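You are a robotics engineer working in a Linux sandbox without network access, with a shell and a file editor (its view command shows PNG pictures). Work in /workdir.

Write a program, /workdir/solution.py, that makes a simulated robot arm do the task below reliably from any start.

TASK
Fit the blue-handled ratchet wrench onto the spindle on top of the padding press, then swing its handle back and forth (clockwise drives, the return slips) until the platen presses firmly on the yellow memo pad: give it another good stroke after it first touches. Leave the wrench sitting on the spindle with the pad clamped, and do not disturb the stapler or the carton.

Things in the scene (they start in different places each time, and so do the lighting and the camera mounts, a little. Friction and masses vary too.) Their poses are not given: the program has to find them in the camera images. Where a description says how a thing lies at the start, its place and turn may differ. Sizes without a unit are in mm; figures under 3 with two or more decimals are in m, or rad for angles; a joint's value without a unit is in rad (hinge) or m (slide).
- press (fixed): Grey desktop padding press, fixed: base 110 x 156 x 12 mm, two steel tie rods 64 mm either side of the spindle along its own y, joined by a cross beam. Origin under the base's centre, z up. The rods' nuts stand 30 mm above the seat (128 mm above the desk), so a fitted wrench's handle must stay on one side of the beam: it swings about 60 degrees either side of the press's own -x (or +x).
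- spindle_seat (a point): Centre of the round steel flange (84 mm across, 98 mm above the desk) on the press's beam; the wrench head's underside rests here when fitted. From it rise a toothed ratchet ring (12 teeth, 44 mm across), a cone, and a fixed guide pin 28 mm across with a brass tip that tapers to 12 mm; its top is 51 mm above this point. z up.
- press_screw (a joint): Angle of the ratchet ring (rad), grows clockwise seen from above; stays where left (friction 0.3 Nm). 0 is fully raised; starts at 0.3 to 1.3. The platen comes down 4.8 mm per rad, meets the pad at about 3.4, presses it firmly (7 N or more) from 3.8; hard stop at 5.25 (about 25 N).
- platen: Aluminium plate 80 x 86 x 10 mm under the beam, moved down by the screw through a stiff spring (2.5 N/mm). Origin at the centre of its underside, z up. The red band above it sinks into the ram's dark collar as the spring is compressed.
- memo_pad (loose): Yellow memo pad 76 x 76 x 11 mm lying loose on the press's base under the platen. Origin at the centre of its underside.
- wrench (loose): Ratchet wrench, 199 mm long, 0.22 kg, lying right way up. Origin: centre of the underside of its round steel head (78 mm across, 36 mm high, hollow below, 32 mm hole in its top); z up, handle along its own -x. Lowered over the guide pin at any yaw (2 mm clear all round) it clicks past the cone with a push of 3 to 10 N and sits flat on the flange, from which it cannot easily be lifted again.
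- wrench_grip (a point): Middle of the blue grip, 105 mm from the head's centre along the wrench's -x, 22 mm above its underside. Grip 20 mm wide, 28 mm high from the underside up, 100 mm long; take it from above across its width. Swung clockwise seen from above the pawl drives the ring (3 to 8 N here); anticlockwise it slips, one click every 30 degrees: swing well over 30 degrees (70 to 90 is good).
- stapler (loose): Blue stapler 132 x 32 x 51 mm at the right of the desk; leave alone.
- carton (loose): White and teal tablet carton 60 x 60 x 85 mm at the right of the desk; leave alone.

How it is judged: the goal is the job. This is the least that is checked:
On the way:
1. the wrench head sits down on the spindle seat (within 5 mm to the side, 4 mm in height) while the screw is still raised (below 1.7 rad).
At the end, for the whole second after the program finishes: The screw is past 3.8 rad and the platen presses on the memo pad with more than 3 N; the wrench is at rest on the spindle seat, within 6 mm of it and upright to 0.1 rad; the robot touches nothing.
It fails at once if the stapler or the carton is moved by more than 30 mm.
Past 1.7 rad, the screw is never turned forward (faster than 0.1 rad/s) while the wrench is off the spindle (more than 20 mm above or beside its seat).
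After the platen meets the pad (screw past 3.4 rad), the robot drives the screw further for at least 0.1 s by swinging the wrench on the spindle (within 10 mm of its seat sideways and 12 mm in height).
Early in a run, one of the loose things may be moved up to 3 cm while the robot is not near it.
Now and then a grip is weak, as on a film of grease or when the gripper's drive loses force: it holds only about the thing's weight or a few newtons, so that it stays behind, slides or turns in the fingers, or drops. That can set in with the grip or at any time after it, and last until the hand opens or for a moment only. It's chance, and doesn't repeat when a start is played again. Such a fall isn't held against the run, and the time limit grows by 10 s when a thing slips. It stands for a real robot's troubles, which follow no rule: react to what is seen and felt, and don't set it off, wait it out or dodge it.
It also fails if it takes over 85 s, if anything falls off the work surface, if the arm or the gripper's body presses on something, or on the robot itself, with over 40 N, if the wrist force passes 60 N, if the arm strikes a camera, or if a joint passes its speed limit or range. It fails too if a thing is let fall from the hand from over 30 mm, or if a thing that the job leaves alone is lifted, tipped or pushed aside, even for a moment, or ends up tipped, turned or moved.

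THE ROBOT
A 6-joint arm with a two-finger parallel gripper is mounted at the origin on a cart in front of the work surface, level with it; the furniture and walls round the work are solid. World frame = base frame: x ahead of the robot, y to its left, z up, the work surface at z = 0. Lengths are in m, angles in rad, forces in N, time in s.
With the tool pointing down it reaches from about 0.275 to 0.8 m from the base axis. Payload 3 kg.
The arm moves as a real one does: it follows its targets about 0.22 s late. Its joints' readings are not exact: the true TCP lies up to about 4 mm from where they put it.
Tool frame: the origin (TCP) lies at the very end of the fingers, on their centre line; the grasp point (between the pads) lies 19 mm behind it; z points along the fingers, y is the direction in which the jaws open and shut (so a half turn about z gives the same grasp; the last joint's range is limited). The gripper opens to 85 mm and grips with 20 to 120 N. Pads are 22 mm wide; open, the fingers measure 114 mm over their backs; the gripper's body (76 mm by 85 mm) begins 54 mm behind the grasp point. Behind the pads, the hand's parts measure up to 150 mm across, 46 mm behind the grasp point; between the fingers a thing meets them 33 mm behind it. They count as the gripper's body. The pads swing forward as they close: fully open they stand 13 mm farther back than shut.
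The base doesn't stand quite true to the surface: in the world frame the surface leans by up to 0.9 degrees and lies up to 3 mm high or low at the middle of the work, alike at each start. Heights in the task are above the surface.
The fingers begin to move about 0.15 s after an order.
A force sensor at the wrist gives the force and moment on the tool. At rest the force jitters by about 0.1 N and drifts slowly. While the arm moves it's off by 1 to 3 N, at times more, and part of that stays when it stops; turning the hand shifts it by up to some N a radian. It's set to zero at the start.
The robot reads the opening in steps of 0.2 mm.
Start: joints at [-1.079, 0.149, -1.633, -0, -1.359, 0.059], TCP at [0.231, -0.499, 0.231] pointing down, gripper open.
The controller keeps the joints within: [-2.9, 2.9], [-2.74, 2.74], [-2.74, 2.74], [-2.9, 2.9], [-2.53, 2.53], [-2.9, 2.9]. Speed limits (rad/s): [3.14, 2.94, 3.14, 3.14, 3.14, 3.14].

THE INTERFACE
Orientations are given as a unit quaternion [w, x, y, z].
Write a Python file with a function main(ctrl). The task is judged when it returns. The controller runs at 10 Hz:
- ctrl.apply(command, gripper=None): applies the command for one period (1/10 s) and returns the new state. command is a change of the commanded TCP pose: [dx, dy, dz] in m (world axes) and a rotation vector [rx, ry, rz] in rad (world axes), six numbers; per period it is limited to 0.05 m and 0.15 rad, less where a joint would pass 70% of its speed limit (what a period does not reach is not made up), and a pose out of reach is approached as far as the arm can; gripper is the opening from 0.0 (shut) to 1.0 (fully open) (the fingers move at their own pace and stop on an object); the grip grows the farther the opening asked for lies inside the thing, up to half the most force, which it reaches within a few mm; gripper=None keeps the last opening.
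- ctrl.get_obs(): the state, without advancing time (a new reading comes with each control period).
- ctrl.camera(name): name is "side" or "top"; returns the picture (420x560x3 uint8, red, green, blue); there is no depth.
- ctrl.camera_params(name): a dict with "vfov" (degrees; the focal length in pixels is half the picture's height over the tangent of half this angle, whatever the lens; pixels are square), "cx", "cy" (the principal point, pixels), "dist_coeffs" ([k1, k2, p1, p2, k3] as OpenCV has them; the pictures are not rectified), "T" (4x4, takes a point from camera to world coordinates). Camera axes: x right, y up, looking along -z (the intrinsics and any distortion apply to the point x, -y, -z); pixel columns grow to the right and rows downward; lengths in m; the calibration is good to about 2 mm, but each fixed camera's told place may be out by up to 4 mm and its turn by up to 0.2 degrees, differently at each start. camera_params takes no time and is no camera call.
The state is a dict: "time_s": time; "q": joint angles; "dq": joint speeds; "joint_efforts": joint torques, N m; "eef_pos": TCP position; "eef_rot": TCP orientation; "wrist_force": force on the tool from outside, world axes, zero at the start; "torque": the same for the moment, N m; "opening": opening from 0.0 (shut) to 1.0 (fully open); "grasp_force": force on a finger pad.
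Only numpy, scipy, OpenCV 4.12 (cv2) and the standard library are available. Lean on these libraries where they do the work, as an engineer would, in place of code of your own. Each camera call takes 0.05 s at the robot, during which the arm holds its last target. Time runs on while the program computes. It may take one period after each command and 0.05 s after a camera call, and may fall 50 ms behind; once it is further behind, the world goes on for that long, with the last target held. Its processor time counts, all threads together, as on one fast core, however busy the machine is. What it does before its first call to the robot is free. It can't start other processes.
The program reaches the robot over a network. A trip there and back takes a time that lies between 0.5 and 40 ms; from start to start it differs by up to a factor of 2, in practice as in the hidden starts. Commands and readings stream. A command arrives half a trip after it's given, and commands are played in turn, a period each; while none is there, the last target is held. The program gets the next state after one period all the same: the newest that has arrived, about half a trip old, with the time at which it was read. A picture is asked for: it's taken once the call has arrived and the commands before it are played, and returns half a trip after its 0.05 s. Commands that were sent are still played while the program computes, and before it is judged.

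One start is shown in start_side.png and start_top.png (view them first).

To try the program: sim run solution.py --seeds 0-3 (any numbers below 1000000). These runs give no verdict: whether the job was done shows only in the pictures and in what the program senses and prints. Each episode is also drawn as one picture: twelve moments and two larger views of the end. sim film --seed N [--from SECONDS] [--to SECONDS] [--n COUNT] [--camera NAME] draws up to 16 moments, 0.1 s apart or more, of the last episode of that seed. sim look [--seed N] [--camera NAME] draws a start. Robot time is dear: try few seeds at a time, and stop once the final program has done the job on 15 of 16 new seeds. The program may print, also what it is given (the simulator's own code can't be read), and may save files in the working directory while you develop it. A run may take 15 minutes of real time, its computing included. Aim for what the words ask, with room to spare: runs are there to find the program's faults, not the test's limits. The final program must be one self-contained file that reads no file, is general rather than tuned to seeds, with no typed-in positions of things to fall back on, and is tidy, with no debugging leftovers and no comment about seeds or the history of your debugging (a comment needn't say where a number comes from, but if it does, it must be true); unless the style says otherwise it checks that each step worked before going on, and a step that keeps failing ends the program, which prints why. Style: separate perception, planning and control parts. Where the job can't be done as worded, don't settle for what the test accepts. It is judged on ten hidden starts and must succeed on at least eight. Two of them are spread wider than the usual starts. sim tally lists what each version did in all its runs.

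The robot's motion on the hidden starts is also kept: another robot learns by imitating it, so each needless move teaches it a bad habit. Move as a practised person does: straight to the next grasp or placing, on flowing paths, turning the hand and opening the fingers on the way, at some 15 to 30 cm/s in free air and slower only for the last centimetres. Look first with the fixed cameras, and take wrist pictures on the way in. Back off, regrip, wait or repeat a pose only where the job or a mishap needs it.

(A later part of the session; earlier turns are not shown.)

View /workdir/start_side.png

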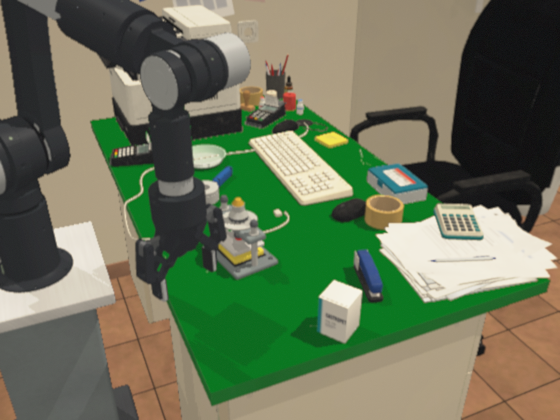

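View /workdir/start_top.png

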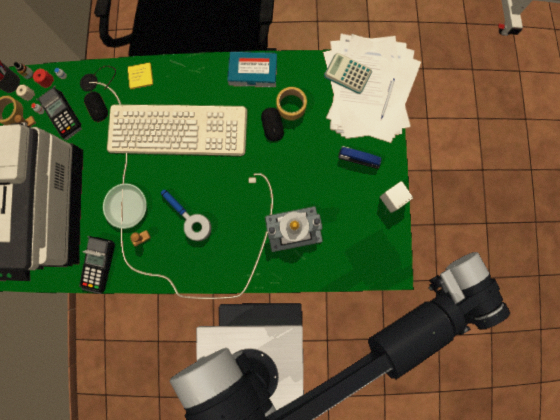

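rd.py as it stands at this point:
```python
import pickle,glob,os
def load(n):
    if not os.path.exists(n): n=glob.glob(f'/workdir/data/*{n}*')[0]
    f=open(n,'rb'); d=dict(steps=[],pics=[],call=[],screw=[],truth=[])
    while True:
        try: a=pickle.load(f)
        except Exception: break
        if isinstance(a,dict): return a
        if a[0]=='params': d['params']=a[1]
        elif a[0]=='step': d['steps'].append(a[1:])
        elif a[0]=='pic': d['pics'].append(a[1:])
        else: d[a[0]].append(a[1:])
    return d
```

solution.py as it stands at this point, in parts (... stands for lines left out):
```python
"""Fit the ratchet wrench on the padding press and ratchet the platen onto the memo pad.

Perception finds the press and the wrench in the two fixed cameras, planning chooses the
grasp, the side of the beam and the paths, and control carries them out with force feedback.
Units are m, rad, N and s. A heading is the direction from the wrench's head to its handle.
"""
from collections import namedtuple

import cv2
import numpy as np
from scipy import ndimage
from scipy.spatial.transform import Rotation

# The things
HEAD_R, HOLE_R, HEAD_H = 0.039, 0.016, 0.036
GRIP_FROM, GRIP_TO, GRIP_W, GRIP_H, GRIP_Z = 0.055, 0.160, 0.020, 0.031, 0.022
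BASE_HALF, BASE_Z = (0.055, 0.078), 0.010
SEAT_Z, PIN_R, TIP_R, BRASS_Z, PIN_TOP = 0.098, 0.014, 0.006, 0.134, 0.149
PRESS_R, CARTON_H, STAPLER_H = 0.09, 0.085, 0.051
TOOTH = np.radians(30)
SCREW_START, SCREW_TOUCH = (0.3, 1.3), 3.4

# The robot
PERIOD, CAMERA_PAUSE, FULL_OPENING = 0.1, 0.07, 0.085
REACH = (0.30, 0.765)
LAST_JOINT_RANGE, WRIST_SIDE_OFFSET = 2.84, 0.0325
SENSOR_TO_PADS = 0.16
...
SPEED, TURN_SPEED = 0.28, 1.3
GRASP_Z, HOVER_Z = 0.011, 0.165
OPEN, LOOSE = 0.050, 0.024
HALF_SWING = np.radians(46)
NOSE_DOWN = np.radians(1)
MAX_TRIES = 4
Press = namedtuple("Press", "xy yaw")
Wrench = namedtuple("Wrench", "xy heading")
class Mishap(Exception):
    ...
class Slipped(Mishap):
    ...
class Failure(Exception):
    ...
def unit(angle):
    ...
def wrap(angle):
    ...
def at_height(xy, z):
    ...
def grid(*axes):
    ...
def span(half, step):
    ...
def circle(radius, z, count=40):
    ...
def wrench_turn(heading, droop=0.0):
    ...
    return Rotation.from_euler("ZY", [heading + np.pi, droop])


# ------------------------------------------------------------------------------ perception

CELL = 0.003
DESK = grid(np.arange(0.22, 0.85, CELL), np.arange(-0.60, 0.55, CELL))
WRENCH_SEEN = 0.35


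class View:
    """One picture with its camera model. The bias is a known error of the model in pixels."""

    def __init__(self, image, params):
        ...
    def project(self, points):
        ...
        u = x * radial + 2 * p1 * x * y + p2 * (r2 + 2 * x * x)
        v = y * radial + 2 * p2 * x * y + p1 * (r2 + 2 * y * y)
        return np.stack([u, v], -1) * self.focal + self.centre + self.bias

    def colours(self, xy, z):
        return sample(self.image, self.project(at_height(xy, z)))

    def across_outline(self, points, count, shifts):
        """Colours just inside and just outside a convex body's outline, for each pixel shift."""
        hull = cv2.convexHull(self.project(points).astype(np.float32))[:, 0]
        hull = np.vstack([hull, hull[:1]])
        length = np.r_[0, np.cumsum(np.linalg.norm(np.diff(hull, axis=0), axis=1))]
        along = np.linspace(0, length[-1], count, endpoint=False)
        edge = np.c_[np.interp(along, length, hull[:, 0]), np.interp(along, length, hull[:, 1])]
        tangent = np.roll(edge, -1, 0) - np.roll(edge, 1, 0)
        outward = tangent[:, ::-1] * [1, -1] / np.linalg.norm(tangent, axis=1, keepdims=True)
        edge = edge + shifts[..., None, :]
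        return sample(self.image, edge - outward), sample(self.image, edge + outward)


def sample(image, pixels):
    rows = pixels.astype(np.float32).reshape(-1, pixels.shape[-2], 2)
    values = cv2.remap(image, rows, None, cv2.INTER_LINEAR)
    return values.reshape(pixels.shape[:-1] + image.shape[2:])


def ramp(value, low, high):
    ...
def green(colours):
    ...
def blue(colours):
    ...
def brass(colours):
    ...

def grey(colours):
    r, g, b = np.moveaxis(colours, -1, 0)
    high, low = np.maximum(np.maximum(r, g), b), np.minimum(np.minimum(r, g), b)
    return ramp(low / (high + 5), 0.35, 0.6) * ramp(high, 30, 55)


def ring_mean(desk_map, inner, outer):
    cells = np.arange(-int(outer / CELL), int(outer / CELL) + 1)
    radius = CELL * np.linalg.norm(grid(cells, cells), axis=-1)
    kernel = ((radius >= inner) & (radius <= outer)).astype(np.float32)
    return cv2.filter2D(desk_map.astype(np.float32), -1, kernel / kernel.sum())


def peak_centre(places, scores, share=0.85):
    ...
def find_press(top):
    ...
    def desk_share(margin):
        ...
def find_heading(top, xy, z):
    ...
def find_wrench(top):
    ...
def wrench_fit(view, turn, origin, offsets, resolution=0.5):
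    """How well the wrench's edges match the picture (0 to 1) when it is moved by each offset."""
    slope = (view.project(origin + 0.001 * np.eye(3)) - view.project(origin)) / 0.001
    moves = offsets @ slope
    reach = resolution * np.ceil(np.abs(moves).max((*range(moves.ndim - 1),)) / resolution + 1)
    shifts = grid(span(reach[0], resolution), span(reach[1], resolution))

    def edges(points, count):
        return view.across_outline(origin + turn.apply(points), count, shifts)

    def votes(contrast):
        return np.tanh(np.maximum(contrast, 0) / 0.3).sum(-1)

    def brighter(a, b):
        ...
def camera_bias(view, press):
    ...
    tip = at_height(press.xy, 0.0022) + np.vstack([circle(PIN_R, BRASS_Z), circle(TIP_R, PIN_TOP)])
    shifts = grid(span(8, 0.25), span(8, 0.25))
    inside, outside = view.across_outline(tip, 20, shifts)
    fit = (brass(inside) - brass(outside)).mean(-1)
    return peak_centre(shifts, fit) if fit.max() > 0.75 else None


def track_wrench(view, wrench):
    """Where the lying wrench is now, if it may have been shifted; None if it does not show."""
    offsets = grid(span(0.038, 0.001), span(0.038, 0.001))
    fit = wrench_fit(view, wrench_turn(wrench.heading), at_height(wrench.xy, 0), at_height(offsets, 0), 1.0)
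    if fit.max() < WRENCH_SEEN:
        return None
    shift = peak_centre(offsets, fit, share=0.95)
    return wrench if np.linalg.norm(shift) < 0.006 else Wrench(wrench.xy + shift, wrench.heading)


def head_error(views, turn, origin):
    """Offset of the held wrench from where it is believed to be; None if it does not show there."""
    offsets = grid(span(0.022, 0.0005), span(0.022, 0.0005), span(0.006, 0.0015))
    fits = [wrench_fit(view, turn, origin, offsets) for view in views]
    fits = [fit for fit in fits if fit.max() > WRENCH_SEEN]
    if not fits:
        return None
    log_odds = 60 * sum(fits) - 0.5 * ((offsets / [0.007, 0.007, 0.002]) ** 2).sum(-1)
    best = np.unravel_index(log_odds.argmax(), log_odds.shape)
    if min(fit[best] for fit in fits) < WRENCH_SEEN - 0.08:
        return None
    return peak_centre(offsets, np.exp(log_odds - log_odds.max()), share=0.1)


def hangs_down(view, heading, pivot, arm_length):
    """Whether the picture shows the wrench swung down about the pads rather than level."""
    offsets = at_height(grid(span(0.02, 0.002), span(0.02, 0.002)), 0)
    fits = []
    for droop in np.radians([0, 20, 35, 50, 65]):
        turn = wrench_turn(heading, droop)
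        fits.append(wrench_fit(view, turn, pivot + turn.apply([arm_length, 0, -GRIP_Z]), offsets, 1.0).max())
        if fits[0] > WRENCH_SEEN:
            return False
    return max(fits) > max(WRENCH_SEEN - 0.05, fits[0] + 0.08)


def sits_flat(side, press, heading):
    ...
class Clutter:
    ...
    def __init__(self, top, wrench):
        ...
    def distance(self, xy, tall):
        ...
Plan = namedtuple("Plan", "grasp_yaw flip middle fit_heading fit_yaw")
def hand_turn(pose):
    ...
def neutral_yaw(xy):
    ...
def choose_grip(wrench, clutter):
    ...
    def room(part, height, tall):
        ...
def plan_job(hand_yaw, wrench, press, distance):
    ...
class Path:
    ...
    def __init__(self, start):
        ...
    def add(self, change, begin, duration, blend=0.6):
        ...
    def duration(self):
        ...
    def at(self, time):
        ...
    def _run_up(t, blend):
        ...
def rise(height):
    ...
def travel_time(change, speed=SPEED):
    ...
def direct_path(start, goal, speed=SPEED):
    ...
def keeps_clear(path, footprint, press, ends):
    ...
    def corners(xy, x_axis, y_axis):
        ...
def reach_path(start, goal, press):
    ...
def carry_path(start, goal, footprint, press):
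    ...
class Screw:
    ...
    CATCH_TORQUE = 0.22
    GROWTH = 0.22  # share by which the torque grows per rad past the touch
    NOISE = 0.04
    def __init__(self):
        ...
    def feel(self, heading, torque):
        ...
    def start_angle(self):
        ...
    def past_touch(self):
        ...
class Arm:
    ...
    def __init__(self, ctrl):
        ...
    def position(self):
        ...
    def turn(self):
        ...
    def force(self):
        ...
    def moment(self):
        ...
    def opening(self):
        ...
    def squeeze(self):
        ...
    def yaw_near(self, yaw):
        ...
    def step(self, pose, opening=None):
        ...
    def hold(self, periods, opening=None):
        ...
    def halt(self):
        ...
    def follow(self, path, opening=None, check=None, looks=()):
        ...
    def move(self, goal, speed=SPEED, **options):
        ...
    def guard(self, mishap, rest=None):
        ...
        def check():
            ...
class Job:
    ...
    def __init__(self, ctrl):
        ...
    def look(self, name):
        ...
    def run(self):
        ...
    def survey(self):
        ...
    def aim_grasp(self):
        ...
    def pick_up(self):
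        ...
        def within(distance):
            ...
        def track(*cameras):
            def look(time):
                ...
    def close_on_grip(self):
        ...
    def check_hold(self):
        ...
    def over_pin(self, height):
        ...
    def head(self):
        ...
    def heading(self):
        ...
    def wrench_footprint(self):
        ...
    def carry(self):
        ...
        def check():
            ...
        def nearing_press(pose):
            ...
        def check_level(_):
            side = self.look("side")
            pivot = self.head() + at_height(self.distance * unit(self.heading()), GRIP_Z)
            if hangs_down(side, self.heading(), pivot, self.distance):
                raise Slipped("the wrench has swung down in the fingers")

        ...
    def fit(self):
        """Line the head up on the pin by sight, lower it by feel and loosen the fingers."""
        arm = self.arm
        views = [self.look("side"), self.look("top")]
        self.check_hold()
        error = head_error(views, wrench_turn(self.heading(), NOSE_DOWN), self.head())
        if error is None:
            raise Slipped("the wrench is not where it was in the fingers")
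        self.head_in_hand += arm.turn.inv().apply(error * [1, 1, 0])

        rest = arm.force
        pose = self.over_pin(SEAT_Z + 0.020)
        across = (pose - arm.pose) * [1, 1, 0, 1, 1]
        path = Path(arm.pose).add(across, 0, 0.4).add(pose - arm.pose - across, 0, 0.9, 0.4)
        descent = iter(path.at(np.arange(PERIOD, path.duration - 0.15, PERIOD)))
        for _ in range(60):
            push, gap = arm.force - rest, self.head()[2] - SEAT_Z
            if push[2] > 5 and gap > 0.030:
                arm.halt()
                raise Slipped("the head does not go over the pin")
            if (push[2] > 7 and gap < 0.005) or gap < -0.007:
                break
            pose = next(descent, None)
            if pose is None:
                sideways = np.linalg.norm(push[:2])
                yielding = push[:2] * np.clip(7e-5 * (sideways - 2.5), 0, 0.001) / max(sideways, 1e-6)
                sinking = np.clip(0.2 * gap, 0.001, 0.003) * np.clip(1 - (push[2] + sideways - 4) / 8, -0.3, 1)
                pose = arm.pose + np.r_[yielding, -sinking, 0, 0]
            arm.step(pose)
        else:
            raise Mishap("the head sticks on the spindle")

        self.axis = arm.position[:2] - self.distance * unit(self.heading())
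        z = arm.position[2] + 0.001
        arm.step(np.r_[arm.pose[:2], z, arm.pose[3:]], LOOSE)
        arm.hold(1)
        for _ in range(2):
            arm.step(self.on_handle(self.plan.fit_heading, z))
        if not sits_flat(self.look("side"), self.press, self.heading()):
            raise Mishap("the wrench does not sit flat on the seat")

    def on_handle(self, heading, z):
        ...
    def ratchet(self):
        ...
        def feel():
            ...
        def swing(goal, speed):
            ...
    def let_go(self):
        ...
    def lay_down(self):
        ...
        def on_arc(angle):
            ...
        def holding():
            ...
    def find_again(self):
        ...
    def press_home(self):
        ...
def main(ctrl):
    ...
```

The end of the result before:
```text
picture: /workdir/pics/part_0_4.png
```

```bash
cd /workdir; sim film --seed 4 --from 25.9 --to 27.4 --n 16 --camera side; python3 -c "
import cv2,glob,os
f=max(glob.glob('pics/part*'),key=os.path.getmtime); im=cv2.imread(f); print(f,im.shape)"
```

View /workdir/pics/part_0_4.png

```text
picture: /workdir/pics/part_1_4.png
pics/part_1_4.png (900, 1200, 3)
```

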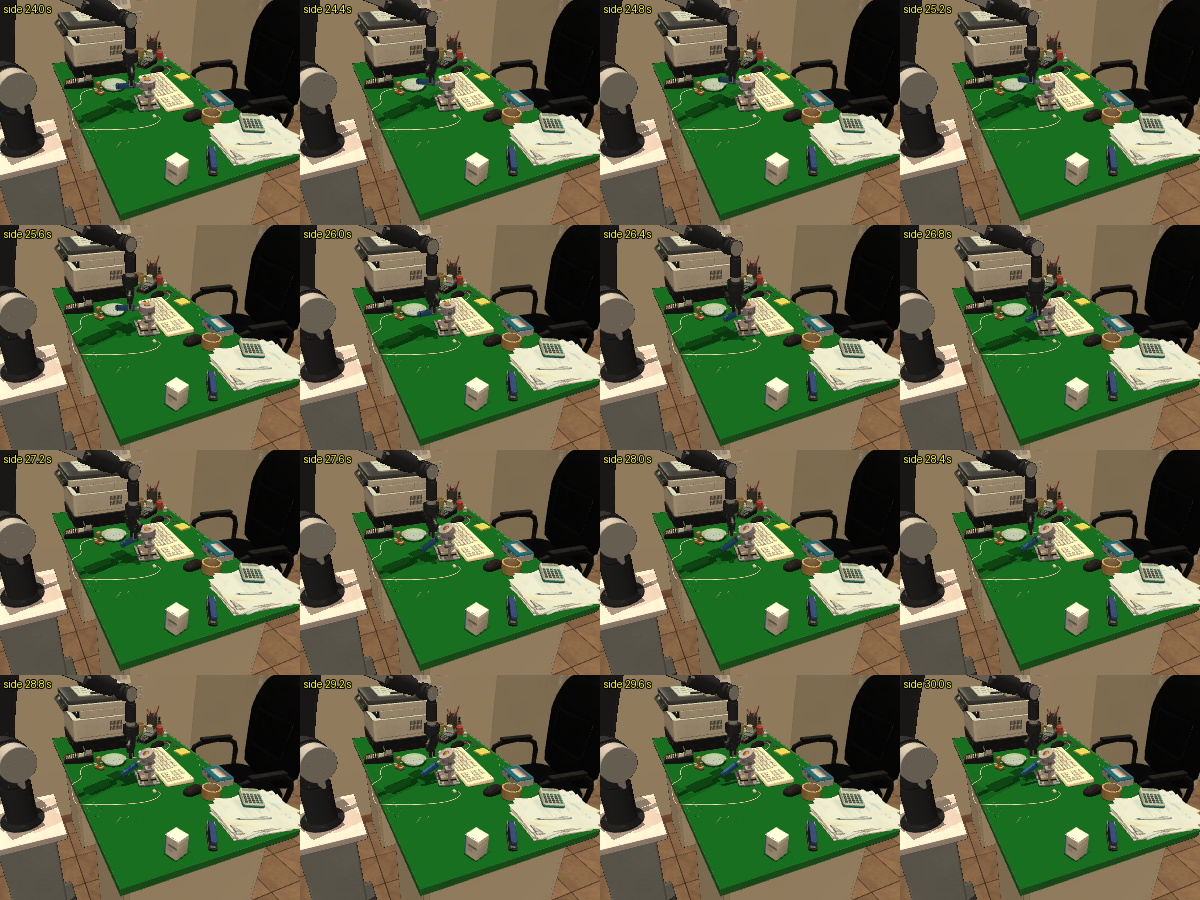

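```bash
cd /workdir; python3 -c "
import cv2,numpy as np
im=cv2.imread('pics/part_1_4.png')
T=[cv2.resize(im[r*225+50:r*225+125,c*300+100:c*300+175],None,fx=5,fy=5,interpolation=cv2.INTER_CUBIC) for r in range(4) for c in range(4)]
for i,t in enumerate(T): cv2.putText(t,'%.1f'%(25.9+.1*i),(2,16),0,.6,(0,255,255))
cv2.imwrite('z.png',np.vstack([np.hstack(T[i:i+4]) for i in range(0,16,4)]))"
```

View /workdir/z.png

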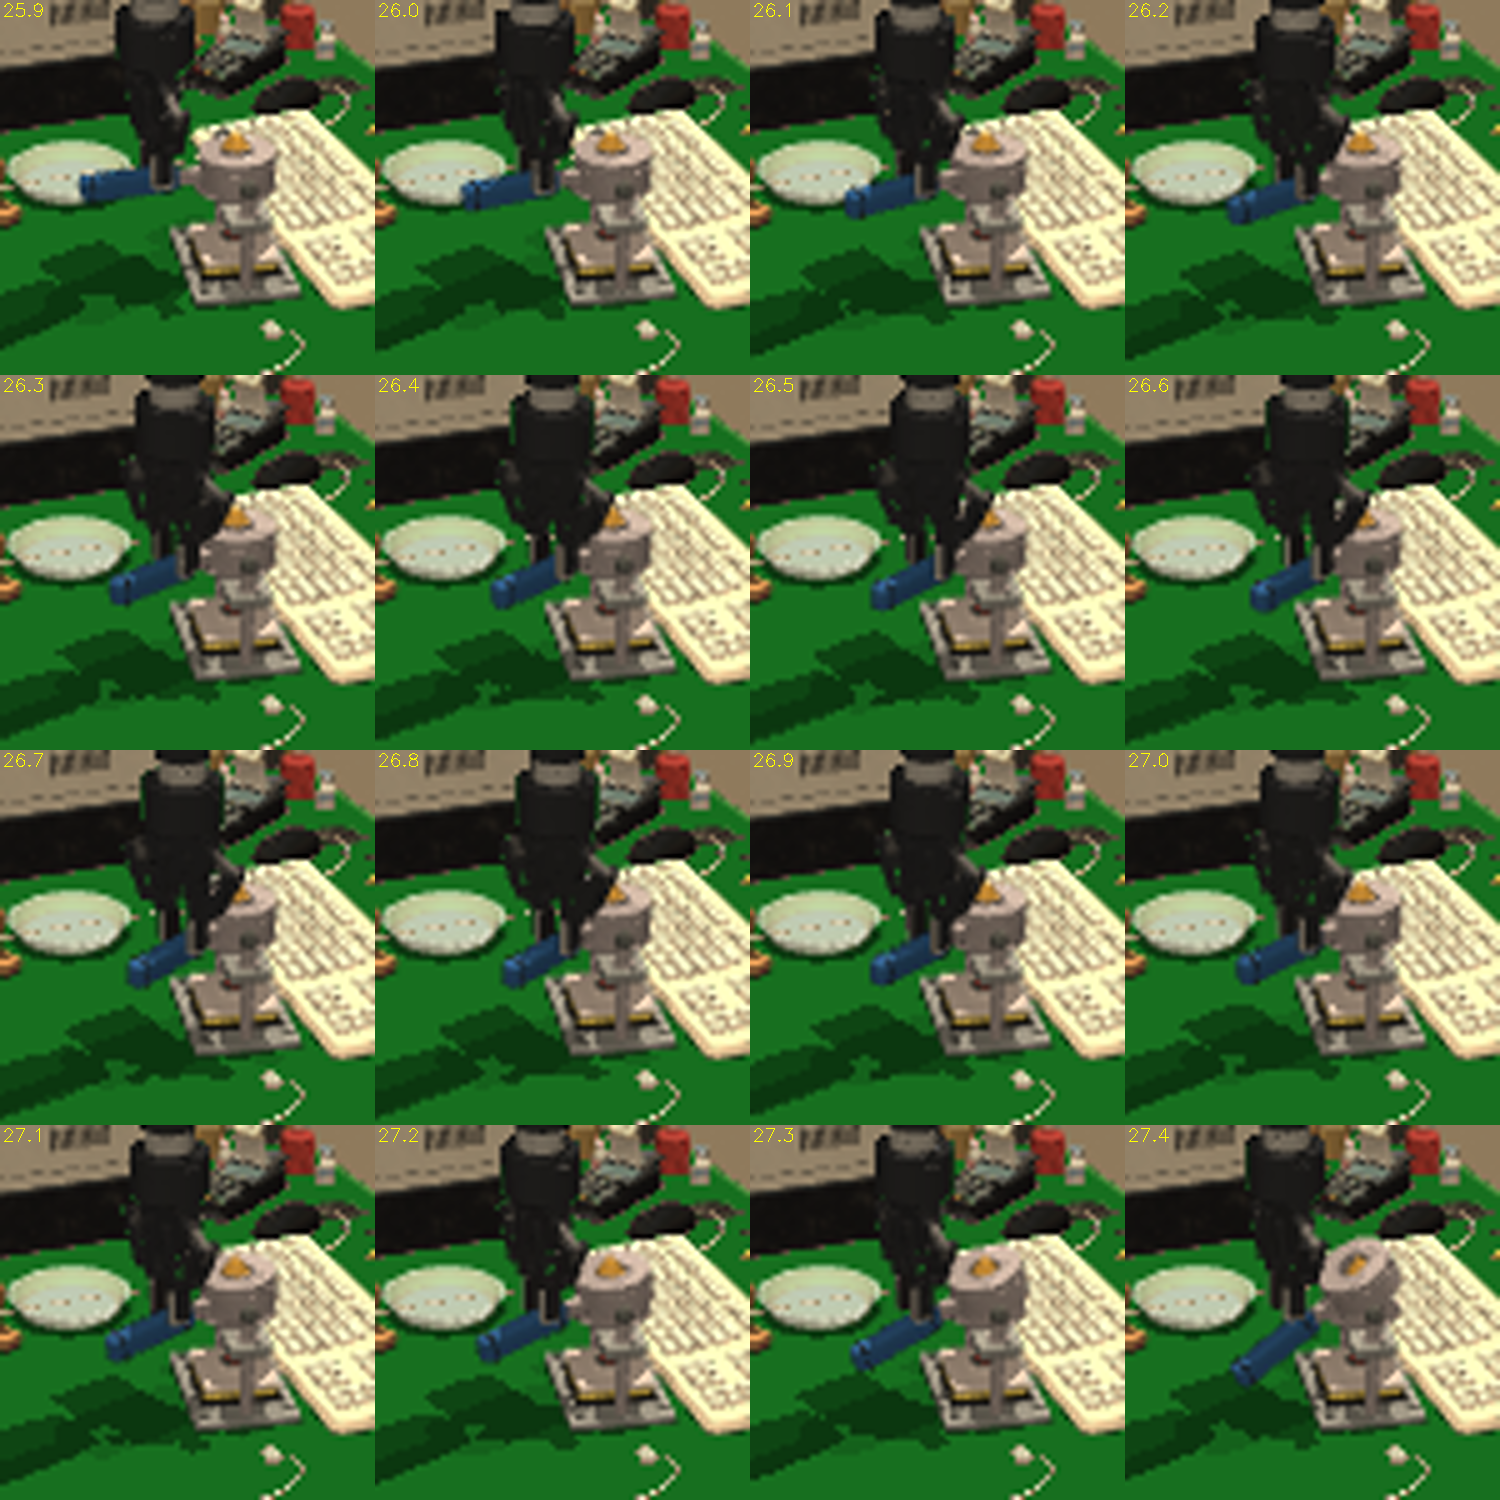

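```bash
cd /workdir; cat > t9.py <<'E'
from solution import *
import solution as S
from rd import load
import glob,sys
np.set_printoptions(precision=1,suppress=True,linewidth=200); T=[]
for name in sorted(sum([glob.glob(f'data/{a}*') for a in sys.argv[1:]],[])):
    d=load(name); P=d['pics']; p=find_press(View(P[0][2],d['params']['top']))
    B=[(x[1],camera_bias(View(x[2],d['params']['side']),p)) for x in P if x[0]=='side']; B=[b for b in B if b[1] is not None]
    for nm,n,args in d['call']:
        if nm!='head_error': continue
        turn,origin=args; out=[]; row=[]; V=[]
        for x in P:
            if x[1]!=n: continue
            v=View(x[2],d['params'][x[0]]); V.append(v)
            if x[0]=='side' and B: v.bias=B[0][1]
            off=at_height(grid(span(.022,.0005),span(.022,.0005)),0); f=wrench_fit(v,turn,origin,off); e=peak_centre(off,f,.95)
            out+=[x[0],'%.2f/%.2f'%(f.max(),f[np.linalg.norm((v.project(origin+off)-v.project(origin+e)),axis=-1)>2.5].max()),e[:2]*1e3]; E=e if x[0]=='side' else E-e
            c=v.project(origin+[0,0,.02]).astype(int); K=4; c=np.maximum(c,36)
            t=cv2.resize(x[2][c[1]-36:c[1]+36,c[0]-36:c[0]+36,::-1],None,fx=K,fy=K,interpolation=cv2.INTER_CUBIC)
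            for u in v.project(origin+e+np.vstack([circle(HEAD_R,HEAD_H,24),circle(HOLE_R,HEAD_H,12)])): cv2.circle(t,tuple(np.round((u-c+36.5)*K-.5).astype(int)),1,(0,0,255),-1)
            cv2.putText(t,name[-9:-4]+' %.2f'%f.max(),(2,14),0,.5,(0,255,255)); row.append(t)
        r=head_error(V,turn,origin)
        T.append(np.vstack(row)); print(name[-15:-4],p.xy*100,*out,'side-top',E[:2]*1e3,'joint',None if r is None else r*1e3,[(b[0],b[1]) for b in B[:2]])
while len(T)%6: T.append(T[0]*0)
cv2.imwrite('z.png',np.vstack([np.hstack(T[i:i+6]) for i in range(0,len(T),6)]))
E
python3 t9.py r2528; python3 - <<'E'
from solution import *
from rd import load
d=load('r25281_63194'); P=d['pics']; p=find_press(View(P[0][2],d['params']['top']))
for x in P:
    if x[0]=='top' and x[1]>300:
        v=View(x[2],d['params']['top']); print(x[1],x[3]['eef_pos'],[np.round(find_heading(v,p.xy,z),2) for z in (.088,.07,.05)])
E
```

View /workdir/z.png

```text
25281_44453 [41.7 -7.8] side 0.39/0.29 [-1.9  0.5] top 0.43/0.33 [-1.7 -0.2] side-top [-0.2  0.7] joint [-1.9 -0.1  0.2] [(28, array([ 0.5, -0.9])), (100, array([ 0.5, -0.7]))]
25281_63194 [61.3 13.1] side 0.50/0.35 [ 6.9 -3.1] top 0.32/0.27 [ 1.9 -7.3] side-top [5.  4.1] joint [ 6.7 -3.  -0. ] []
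25281_89441 [54.3 11.4] side 0.41/0.31 [ 1.6 -1.6] top 0.44/0.28 [ 4.2 -0.1] side-top [-2.6 -1.4] joint [ 3.8  0.1 -0.5] [(0, array([-2.1, -2.9])), (18, array([-2.1, -2.9]))]
25282_99952 [ 54.5 -25. ] side 0.36/0.26 [-2.1  0.1] top 0.48/0.34 [-2.3 -3.3] side-top [0.2 3.4] joint [-2.8 -2.5  1.3] [(0, array([-0.3, -2.1])), (28, array([-0.3, -2. ]))]
376 [ 0.43832232 -0.06535779  0.23168847] [array([2.15, 0.  ]), array([2.15, 0.  ]), array([2.15, 0.  ])]
401 [ 0.23143187 -0.49802144  0.23120628] [array([-2.98,  0.96]), array([-3.  ,  0.93]), array([-3.03,  0.89])]
500 [ 0.40204628 -0.14586115  0.23175354] [array([-2.99,  0.97]), array([-3.01,  0.91]), array([-3.04,  0.89])]
585 [ 0.40220512 -0.14491359  0.23170639] [array([-2.95,  0.96]), array([-2.98,  0.92]), array([-3.  ,  0.88])]
672 [ 0.40193925 -0.14748478  0.23170264] [array([-2.91,  0.97]), array([-2.93,  0.92]), array([-2.95,  0.9 ])]
```

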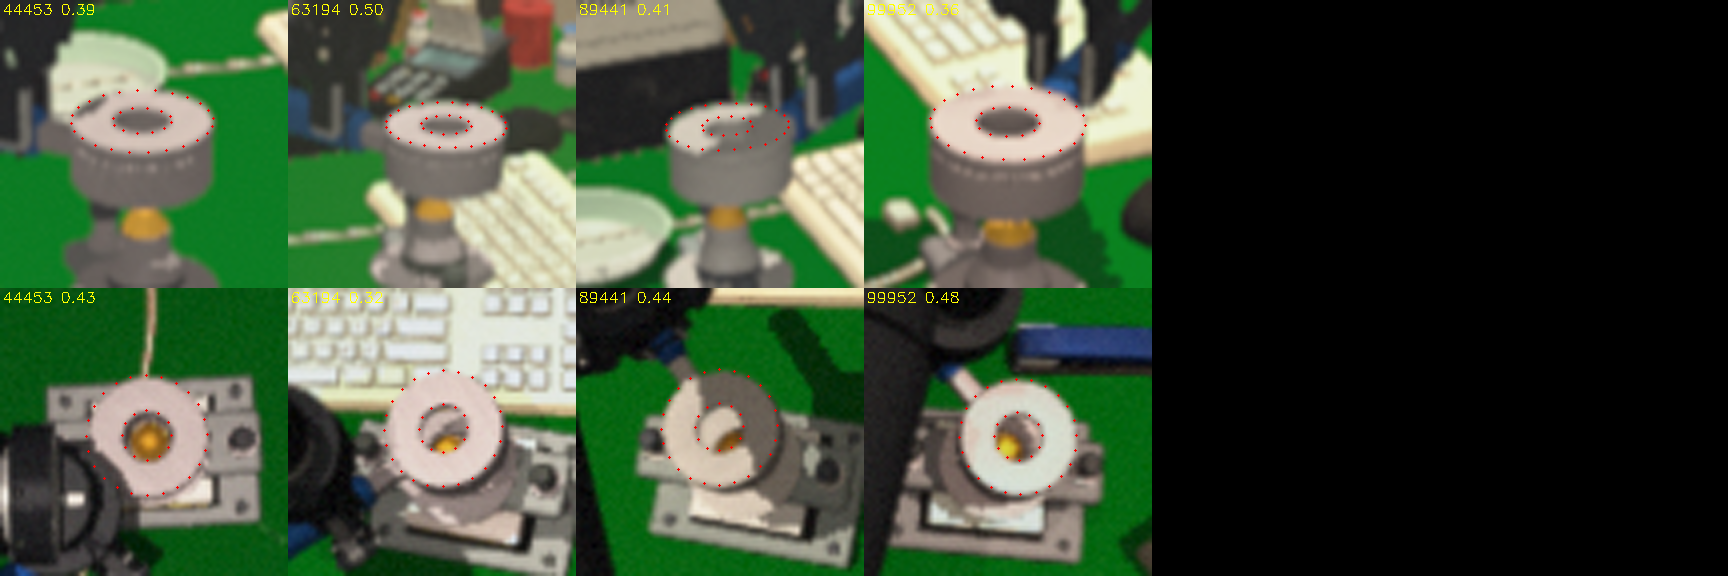

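```bash
cd /workdir; cp solution.py v1.py; python3 - <<'E'
exec(open('ed.py').read())
rep("from collections import namedtuple\n","from collections import namedtuple\nfrom functools import cached_property\n")
between("    def across_outline","def sample(",'''    @cached_property
    def edges(self):
        """Direction of the colour edge at each pixel as (cos 2a, sin 2a), scaled by its clarity."""
        gx, gy = (cv2.Scharr(self.image, -1, dx, 1 - dx, scale=1 / 32) for dx in (1, 0))
        xx, yy, xy, light = (cv2.transform(a, np.ones((1, 3))) for a in (gx * gx, gy * gy, gx * gy, self.image))
        strength = np.sqrt(xx + yy) + 1e-3
        scale = strength * (strength + 0.02 * light + 3)
        return np.dstack([(xx - yy) / scale, 2 * xy / scale])

    def outline(self, points, count):
        """Evenly spaced pixels on a convex body's outline, and the outward normals there."""
        hull = cv2.convexHull(self.project(points).astype(np.float32))[:, 0]
        hull = np.vstack([hull, hull[:1]])
        length = np.r_[0, np.cumsum(np.linalg.norm(np.diff(hull, axis=0), axis=1))]
        along = np.linspace(0, length[-1], count, endpoint=False)
        pixels = np.c_[np.interp(along, length, hull[:, 0]), np.interp(along, length, hull[:, 1])]
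        tangent = np.roll(pixels, -1, 0) - np.roll(pixels, 1, 0)
        return pixels, tangent[:, ::-1] * [1, -1] / np.linalg.norm(tangent, axis=1, keepdims=True)

    def edge_fit(self, points, count, shifts):
        """For each pixel shift, how well the picture's edges run along the outline (up to 1)."""
        pixels, outward = self.outline(points, count)
        expected = unit(2 * np.arctan2(outward[:, 1], outward[:, 0]))
        return np.tensordot(sample(self.edges, pixels + shifts[..., None, :]), expected) / count

    def colour_fit(self, colour, points, count, shifts):
        """For each pixel shift, how well the colour ends at the outline (up to 1)."""
        pixels, outward = self.outline(points, count)
        pixels = pixels + shifts[..., None, :]
        inside, outside = (colour(sample(self.image, pixels + side * outward)) for side in (-1, 1))
        return np.maximum(inside - outside, 0).mean(-1)


''')
between("    def edges(points, count):","def track_wrench",'''    rim, hole, foot = (origin + turn.apply(circle(*size)) for size in ((HEAD_R, HEAD_H), (HOLE_R, HEAD_H), (HEAD_R, 0)))
    grip = origin + turn.apply(grid([-GRIP_TO, -GRIP_FROM], [-GRIP_W / 2, GRIP_W / 2], [0, GRIP_H]).reshape(-1, 3))
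    score = (0.35 * view.edge_fit(rim, 48, shifts) + 0.15 * view.edge_fit(hole, 24, shifts)
             + 0.3 * view.edge_fit(np.vstack([rim, foot]), 48, shifts) + 0.2 * view.colour_fit(blue, grip, 32, shifts))
    return sample(score.T.astype(np.float32), (moves + reach) / resolution)


def camera_bias(view, press):
    """Pixel shift that makes this camera agree on the spindle's place; None if that is hidden."""
    foot = at_height(press.xy, 0)
    tip = foot + np.vstack([circle(PIN_R, BRASS_Z), circle(TIP_R, PIN_TOP)])
    shifts = grid(span(8, 0.25), span(8, 0.25))
    fit = (0.5 * view.edge_fit(foot + circle(FLANGE_R, SEAT_Z), 48, shifts)
           + 0.25 * view.edge_fit(tip, 20, shifts) + 0.25 * view.colour_fit(brass, tip, 20, shifts))
    DBG.append(fit.max())
    return peak_centre(shifts, fit, share=0.95) if fit.max() > 0.35 else None


DBG=[]
''')
rep("SEAT_Z, PIN_R, TIP_R, BRASS_Z, PIN_TOP = 0.098, 0.014,","SEAT_Z, FLANGE_R = 0.098, 0.042\nPIN_R, TIP_R, BRASS_Z, PIN_TOP = 0.014,")
save()
E
python3 t9.py r2528 r25199; cat > t10.py <<'E'
from solution import *
import solution as S
from rd import load
import glob,sys,time
np.set_printoptions(precision=1,suppress=True,linewidth=200)
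for name in sorted(sum([glob.glob(f'data/{a}*') for a in sys.argv[1:]],[])):
    d=load(name); P=d['pics']; v=View(P[0][2],d['params']['top']); p=find_press(v); w=find_wrench(v); bias=None; print(name,p.xy*100,w.xy*100)
    stop=[i for i,s in enumerate(d['steps']) if s[1]==0][0]
    for n,i,im,o in P:
        if i>stop: break
        v=View(im,d['params'][n]); t=time.time(); s=''
        if n=='side':
            b=camera_bias(v,p); s='bias %.2f %s'%(S.DBG[-1],b)
            if bias is None: bias=b
            if bias is not None: v.bias=bias
        off=grid(span(0.038, 0.001), span(0.038, 0.001))
        fit=wrench_fit(v,wrench_turn(w.heading),at_height(w.xy,0),at_height(off,0),1.0); e=peak_centre(off,fit,.95)
        print('  ',n,i,'%.2f/%.2f'%(fit.max(),fit[np.linalg.norm(off-e,axis=-1)>.012].max()),e*1e3,s,'%.3f'%(time.time()-t))
E
python3 t10.py r2528 r25199 r24587_45296
```

```text
25281_44453 [41.7 -7.8] side 0.54/0.37 [-2.5 -0.7] top 0.47/0.36 [-2.9  0.5] side-top [ 0.4 -1.2] joint [-2.5  0.4 -0.4] [(28, array([ 0.5, -1.4])), (100, array([ 0.6, -1.3]))]
25281_63194 [61.3 13.1] side 0.61/0.43 [  2. -12.] top 0.40/0.30 [-1.3 -7.4] side-top [ 3.3 -4.5] joint [ 1.8 -8.7 -1.2] [(0, array([ 0.3, -1.4])), (16, array([ 0.3, -1.5]))]
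25281_89441 [54.3 11.4] side 0.49/0.36 [ 0.7 -4.7] top 0.52/0.32 [ 3.7 -0.8] side-top [-3.  -3.9] joint [ 3.4 -0.5 -1.7] [(0, array([-2.2, -3.2])), (18, array([-2.2, -3.2]))]
25282_99952 [ 54.5 -25. ] side 0.46/0.29 [-4.1 -3.5] top 0.60/0.40 [-2.6 -3.4] side-top [-1.5 -0.1] joint [-3.  -3.1 -0.3] [(0, array([-0.2, -2.8])), (28, array([-0.2, -2.8]))]
data/r24587_45296.pkl [ 49.7 -18.9] [46.1 18.5]
   top 0 0.79/0.33 [0.1 0.1]  0.011
   side 0 0.16/0.16 [-29.5 -10.5] bias 0.62 [ 3.2 -0.2] 0.018
   top 4 0.80/0.31 [0.1 0.2]  0.010
   side 4 0.19/0.16 [0.7 3.2] bias 0.62 [ 3.2 -0.2] 0.017
   top 8 0.80/0.33 [0.1 0. ]  0.011
   side 8 0.11/0.11 [-3.6 29.8] bias 0.62 [ 3.2 -0.2] 0.019
   top 12 0.80/0.32 [0.1 0.1]  0.011
   side 12 0.11/0.09 [-6.9 -3.7] bias 0.62 [ 3.2 -0.2] 0.018
   top 16 0.79/0.32 [0.1 0.1]  0.012
   side 16 0.30/0.20 [ 1.4 -3.3] bias 0.62 [ 3.2 -0.2] 0.021
   top 20 0.80/0.33 [24.  -9.8]  0.011
   side 20 0.65/0.44 [ 20.5 -13.6] bias 0.62 [ 3.2 -0.2] 0.017
   top 25 0.79/0.33 [24.  -9.9]  0.011
   side 25 0.65/0.47 [ 20.6 -13.5] bias 0.62 [ 3.2 -0.2] 0.017
   top 28 0.79/0.34 [24.  -9.7]  0.011
   side 28 0.65/0.46 [ 20.6 -13.5] bias 0.62 [ 3.2 -0.2] 0.019
   top 31 0.79/0.34 [24.  -9.8]  0.012
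   side 31 0.65/0.46 [ 20.6 -13.5] bias 0.62 [ 3.2 -0.2] 0.019
   top 34 0.79/0.33 [24.  -9.8]  0.012
   side 34 0.65/0.46 [ 20.6 -13.5] bias 0.62 [ 3.2 -0.2] 0.018
   top 37 0.79/0.33 [24.  -9.8]  0.011
   side 37 0.65/0.46 [ 20.6 -13.5] bias 0.62 [ 3.2 -0.2] 0.018
   top 40 0.79/0.33 [23.9 -9.8]  0.011
   side 40 0.65/0.47 [ 20.6 -13.5] bias 0.62 [ 3.2 -0.2] 0.020
   top 40 0.79/0.33 [24.  -9.8]  0.011
   top 45 0.79/0.34 [24.  -9.8]  0.011
   side 45 0.65/0.46 [ 20.6 -13.5] bias 0.62 [ 3.2 -0.2] 0.020
   top 50 0.76/0.32 [23.6 -9.8]  0.011
   side 50 0.65/0.46 [ 20.6 -13.5] bias 0.62 [ 3.2 -0.2] 0.019
   top 55 0.36/0.25 [25.1 -9.6]  0.011
   side 55 0.65/0.46 [ 20.6 -13.5] bias 0.62 [ 3.2 -0.2] 0.018
   top 60 0.24/0.23 [15.9 38. ]  0.010
   side 60 0.65/0.46 [ 20.6 -13.5] bias 0.62 [ 3.2 -0.2] 0.018
   top 65 0.17/0.14 [24. -9.]  0.010
   side 65 0.65/0.46 [ 20.6 -13.5] bias 0.62 [ 3.2 -0.2] 0.019
   top 70 0.32/0.17 [23.9 -9.7]  0.011
   side 70 0.58/0.40 [ 22.2 -10.7] bias 0.62 [ 3.2 -0.2] 0.019
   top 78 0.29/0.18 [ 24.  -11.2]  0.011
   side 78 0.50/0.38 [22.5 -9.5] bias 0.62 [ 3.2 -0.2] 0.020
   top 82 0.17/0.12 [ 24.  -11.9]  0.011
   side 82 0.36/0.19 [ 22.6 -10.9] bias 0.62 [ 3.2 -0.2] 0.019
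   top 88 0.15/0.10 [24. -9.]  0.011
   side 88 0.17/0.11 [ 22.5 -11.3] bias 0.62 [ 3.2 -0.2] 0.021
data/r25199_45296.pkl [ 49.7 -18.9] [46.1 18.5]
   top 0 0.79/0.33 [0.1 0.1]  0.016
   side 0 0.16/0.16 [-26.8 -17. ] bias 0.62 [ 3.2 -0.2] 0.025
   top 18 0.79/0.32 [0.1 0.2]  0.016
   side 24 0.65/0.46 [ 20.6 -13.5] bias 0.62 [ 3.2 -0.2] 0.023
data/r25281_44453.pkl [41.7 -7.8] [56.1  9. ]
   top 0 0.76/0.28 [0.7 0.8]  0.011
   side 0 0.66/0.43 [1.5 1.7] bias 0.26 None 0.019
   top 21 0.69/0.22 [22.4 -7.5]  0.010
   side 28 0.48/0.33 [ 20.9 -11.1] bias 0.66 [ 0.5 -1.4] 0.020
data/r25281_63194.pkl [61.3 13.1] [ 66.  -23.6]
   top 0 0.76/0.32 [-0.  -0.3]  0.012
   side 0 0.64/0.27 [-0.2 -5.1] bias 0.50 [ 0.3 -1.4] 0.023
   top 10 0.76/0.32 [-0.  -0.3]  0.011
   side 16 0.64/0.26 [-0.  -5.2] bias 0.50 [ 0.3 -1.5] 0.021
data/r25281_89441.pkl [54.3 11.4] [ 53.2 -22.7]
   top 0 0.76/0.40 [-0.   0.2]  0.008
   side 0 0.70/0.28 [-1.4 -3.6] bias 0.59 [-2.2 -3.2] 0.018
   top 12 0.74/0.38 [14.9 10.6]  0.007
   side 18 0.69/0.29 [13.4  6.6] bias 0.59 [-2.2 -3.2] 0.019
data/r25282_99952.pkl [ 54.5 -25. ] [49.1 18.7]
   top 0 0.77/0.32 [0.  0.2]  0.008
   side 0 0.43/0.36 [-3.1 -3.1] bias 0.70 [-0.2 -2.8] 0.017
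   top 22 0.77/0.33 [0.1 0.2]  0.009
   side 28 0.60/0.45 [-3.7 -2.7] bias 0.70 [-0.2 -2.8] 0.018
```

```bash
cd /workdir; python3 - <<'E'
exec(open('ed.py').read())
between("    def colour_fit","def sample(",'''    def contrast_fit(self, contrast, points, count, shifts):
        """For each pixel shift, the mean contrast(inside, outside) across the outline."""
        pixels, outward = self.outline(points, count)
        pixels = pixels + shifts[..., None, :]
        inside, outside = (sample(self.image, pixels + side * outward) for side in (-1, 1))
        return np.maximum(contrast(inside, outside), 0).mean(-1)


''')
rep('''def ring_mean(''','''def lighter(a, b):
    return np.tanh(4 * (a[..., 0] - b[..., 0]) / (a[..., 0] + b[..., 0] + 40))


def ring_mean(''')
between("    score = (0.35 * view.edge_fit","    return sample(score.T",'''    score = (0.25 * view.edge_fit(rim, 40, shifts) + 0.15 * view.contrast_fit(lighter, rim, 40, shifts)
             + 0.1 * view.edge_fit(hole, 20, shifts) + 0.1 * view.contrast_fit(lambda a, b: lighter(b, a), hole, 20, shifts)
             + 0.2 * view.edge_fit(np.vstack([rim, foot]), 40, shifts)
             + 0.2 * view.contrast_fit(lambda a, b: blue(a) - blue(b), grip, 32, shifts))
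''')
rep("foot = at_height(press.xy, 0)\n","foot = at_height(press.xy, 0.0015)  # the spindle shows a little high compared with the wrench\n")
rep("0.25 * view.colour_fit(brass, tip, 20, shifts))","\n           + 0.25 * view.contrast_fit(lambda a, b: brass(a) - brass(b), tip, 20, shifts))".replace("\n           + ","",1))
rep("    DBG.append(fit.max())\n","")
rep("DBG=[]\n","")
rep("if fit.max() > 0.35 else None","if fit.max() > 0.4 else None")
rep("WRENCH_SEEN = 0.35","WRENCH_SEEN = 0.3")
between("def head_error","def hangs_down",'''def head_error(side, top, turn, origin):
    """Offset of the held wrench from where it is believed to be; None if it does not show there."""
    offsets = grid(span(0.022, 0.0005), span(0.022, 0.0005), span(0.006, 0.0015))
    log_odds = -0.5 * ((offsets / [0.008, 0.008, 0.002]) ** 2).sum(-1)
    fits = [wrench_fit(view, turn, origin, offsets) for view in (side, top)]
    for fit, weight in zip(fits, (25, 60)):
        if fit.max() > WRENCH_SEEN:
            log_odds += weight * fit
    # The side camera is the one that shows whether the head is at its proper height.
    if fits[0].flat[log_odds.argmax()] < WRENCH_SEEN - 0.05:
        return None
    return peak_centre(offsets, np.exp(log_odds - log_odds.max()), share=0.1)


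''')
rep('''        views = [self.look("side"), self.look("top")]
''','''        side, top = self.look("side"), self.look("top")
''')
rep("head_error(views,","head_error(side, top,")
save()
E
sed -i 's/head_error(V,/head_error(*V,/' t9.py; sed -i "s/s='bias %.2f %s'%(S.DBG\[-1\],b)/s='bias %s'%b/" t10.py
python3 t9.py r2528 r25199;python3 t10.py r2528 r25199; cat > t11.py <<'E'
from solution import *
import solution as S
from rd import load
import glob,sys,time
wf=S.wrench_fit; L=[]
def w2(*a,**k): r=wf(*a,**k); L.append(round(float(r.max()),2)); return r
S.wrench_fit=w2
for name in sorted(sum([glob.glob(f'data/{a}*') for a in sys.argv[1:]],[])):
    d=load(name); P=d['pics']; p=find_press(View(P[0][2],d['params']['top']))
    B=[b for b in [camera_bias(View(x[2],d['params']['side']),p) for x in P if x[0]=='side'] if b is not None]; print(name)
    for nm,n,args in d['call']:
        if nm not in('sits_flat','hangs_down'): continue
        v=View([x for x in P if x[1]==n and x[0]=='side'][0][2],d['params']['side']); v.bias=B[0]; L.clear(); t=time.time()
        r=sits_flat(v,p,*args) if nm=='sits_flat' else hangs_down(v,*args); print('  ',nm,n,r,L,'%.3f'%(time.time()-t))
E
python3 t11.py r2528
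cat > t12.py <<'E'
from solution import *
from rd import load
import glob,sys
D=[]
for name in sorted(sum([glob.glob(f'data/{a}*') for a in sys.argv[1:]],[])):
    d=load(name)
    if d['truth']: D.append((name,d['screw'][0][0],d['truth'][0][0]))
import solution as S
for g in (.22,.27,.32,.38):
  for pre in (3.4,3.25):
    Screw.GROWTH=g; S.SCREW_TOUCH=pre; e=[]
    for n,st,t in D:
        s=Screw(); s.strokes=st[:3]; e.append(s.start_angle()-t)
    print(g,pre,np.round(e,2))
E
python3 t12.py r2528
```

```text
25281_44453 [41.7 -7.8] side 0.51/0.36 [-2.   1.5] top 0.48/0.34 [-2.6  0.7] side-top [0.6 0.8] joint [-2.5  0.6  0.3] [(28, array([ 0.5, -0.8])), (100, array([ 0.6, -0.8]))]
25281_63194 [61.3 13.1] side 0.61/0.44 [ 3.3 -9.3] top 0.38/0.29 [ 0.4 -7.6] side-top [ 2.9 -1.7] joint [ 1.6 -7.9 -0.4] [(0, array([ 0.3, -0.9])), (16, array([ 0.3, -0.9]))]
25281_89441 [54.3 11.4] side 0.46/0.35 [ 1.9 -1.6] top 0.49/0.28 [ 4.1 -0.6] side-top [-2.2 -1.1] joint [ 3.8 -0.5 -0.4] [(0, array([-2.2, -2.7])), (18, array([-2.2, -2.7]))]
25282_99952 [ 54.5 -25. ] side 0.47/0.32 [-2.7 -1. ] top 0.58/0.35 [-2.3 -3.4] side-top [-0.5  2.5] joint [-2.7 -3.   0.8] [(0, array([-0.2, -2.1])), (28, array([-0.2, -2.1]))]
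data/r25199_45296.pkl [ 49.7 -18.9] [46.1 18.4]
   top 0 0.82/0.36 [0.1 0.2]  0.011
   side 0 0.19/0.17 [-1.7 -0.3] bias [3.2 0.4] 0.018
   top 18 0.82/0.36 [0.1 0.1]  0.011
   side 24 0.63/0.44 [21.7 -9.8] bias [3.2 0.4] 0.018
data/r25281_44453.pkl [41.7 -7.8] [56.1  9. ]
   top 0 0.78/0.33 [0.5 0.8]  0.012
   side 0 0.64/0.43 [1.2 1.4] bias None 0.020
   top 21 0.72/0.26 [22.3 -7.6]  0.012
   side 28 0.46/0.34 [22.3 -8. ] bias [ 0.5 -0.8] 0.021
data/r25281_63194.pkl [61.3 13.1] [ 66.  -23.6]
   top 0 0.79/0.35 [-0.3 -0.3]  0.010
   side 0 0.63/0.26 [ 1.2 -3.9] bias [ 0.3 -0.9] 0.021
   top 10 0.79/0.35 [-0.3 -0.4]  0.010
   side 16 0.61/0.25 [ 1.3 -3.8] bias [ 0.3 -0.9] 0.020
data/r25281_89441.pkl [54.3 11.4] [ 53.2 -22.6]
   top 0 0.78/0.37 [-0.1  0.2]  0.008
   side 0 0.66/0.25 [-0.2 -2.2] bias [-2.2 -2.7] 0.018
   top 12 0.77/0.37 [15.  10.6]  0.008
   side 18 0.66/0.27 [14.7  7.9] bias [-2.2 -2.7] 0.019
data/r25282_99952.pkl [ 54.5 -25. ] [49.1 18.7]
   top 0 0.79/0.35 [0.  0.1]  0.008
   side 0 0.47/0.40 [-1.4  0.6] bias [-0.2 -2.1] 0.016
   top 22 0.79/0.35 [0.1 0.1]  0.008
   side 28 0.59/0.42 [-2.7  1.2] bias [-0.2 -2.1] 0.016
data/r25281_44453.pkl
   hangs_down 125 False [0.44] 0.010
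   sits_flat 163 True [0.55, 0.22, 0.11, 0.17] 0.015
   sits_flat 349 True [0.49, 0.36, 0.16, 0.11] 0.015
data/r25281_63194.pkl
   hangs_down 48 False [0.54] 0.009
   sits_flat 109 True [0.32, 0.11, 0.11, 0.13] 0.013
   sits_flat 351 False [0.12, 0.16, 0.16, 0.17] 0.011
   sits_flat 401 False [0.13, 0.26, 0.45, 0.49] 0.012
   sits_flat 473 False [0.14, 0.21, 0.41, 0.44] 0.011
   sits_flat 500 False [0.13, 0.26, 0.45, 0.47] 0.012
   sits_flat 558 False [0.14, 0.22, 0.41, 0.43] 0.012
   sits_flat 585 False [0.13, 0.27, 0.46, 0.49] 0.013
   sits_flat 645 False [0.14, 0.2, 0.35, 0.38] 0.012
data/r25281_89441.pkl
   hangs_down 48 False [0.33] 0.006
   sits_flat 81 True [0.33, 0.2, 0.22, 0.32] 0.009
   sits_flat 265 True [0.43, 0.25, 0.19, 0.16] 0.009
data/r25282_99952.pkl
   hangs_down 60 False [0.58] 0.007
   sits_flat 97 True [0.52, 0.27, 0.25, 0.34] 0.011
   sits_flat 268 True [0.47, 0.25, 0.16, 0.11] 0.011
0.22 3.4 [0.09 0.26 0.11]
0.22 3.25 [-0.06  0.12  0.01]
0.27 3.4 [-0.01  0.16  0.06]
0.27 3.25 [-0.16  0.01 -0.07]
0.32 3.4 [-0.08  0.08  0.01]
0.32 3.25 [-0.23 -0.07 -0.14]
0.38 3.4 [-0.14 -0.01 -0.06]
0.38 3.25 [-0.29 -0.16 -0.21]
```

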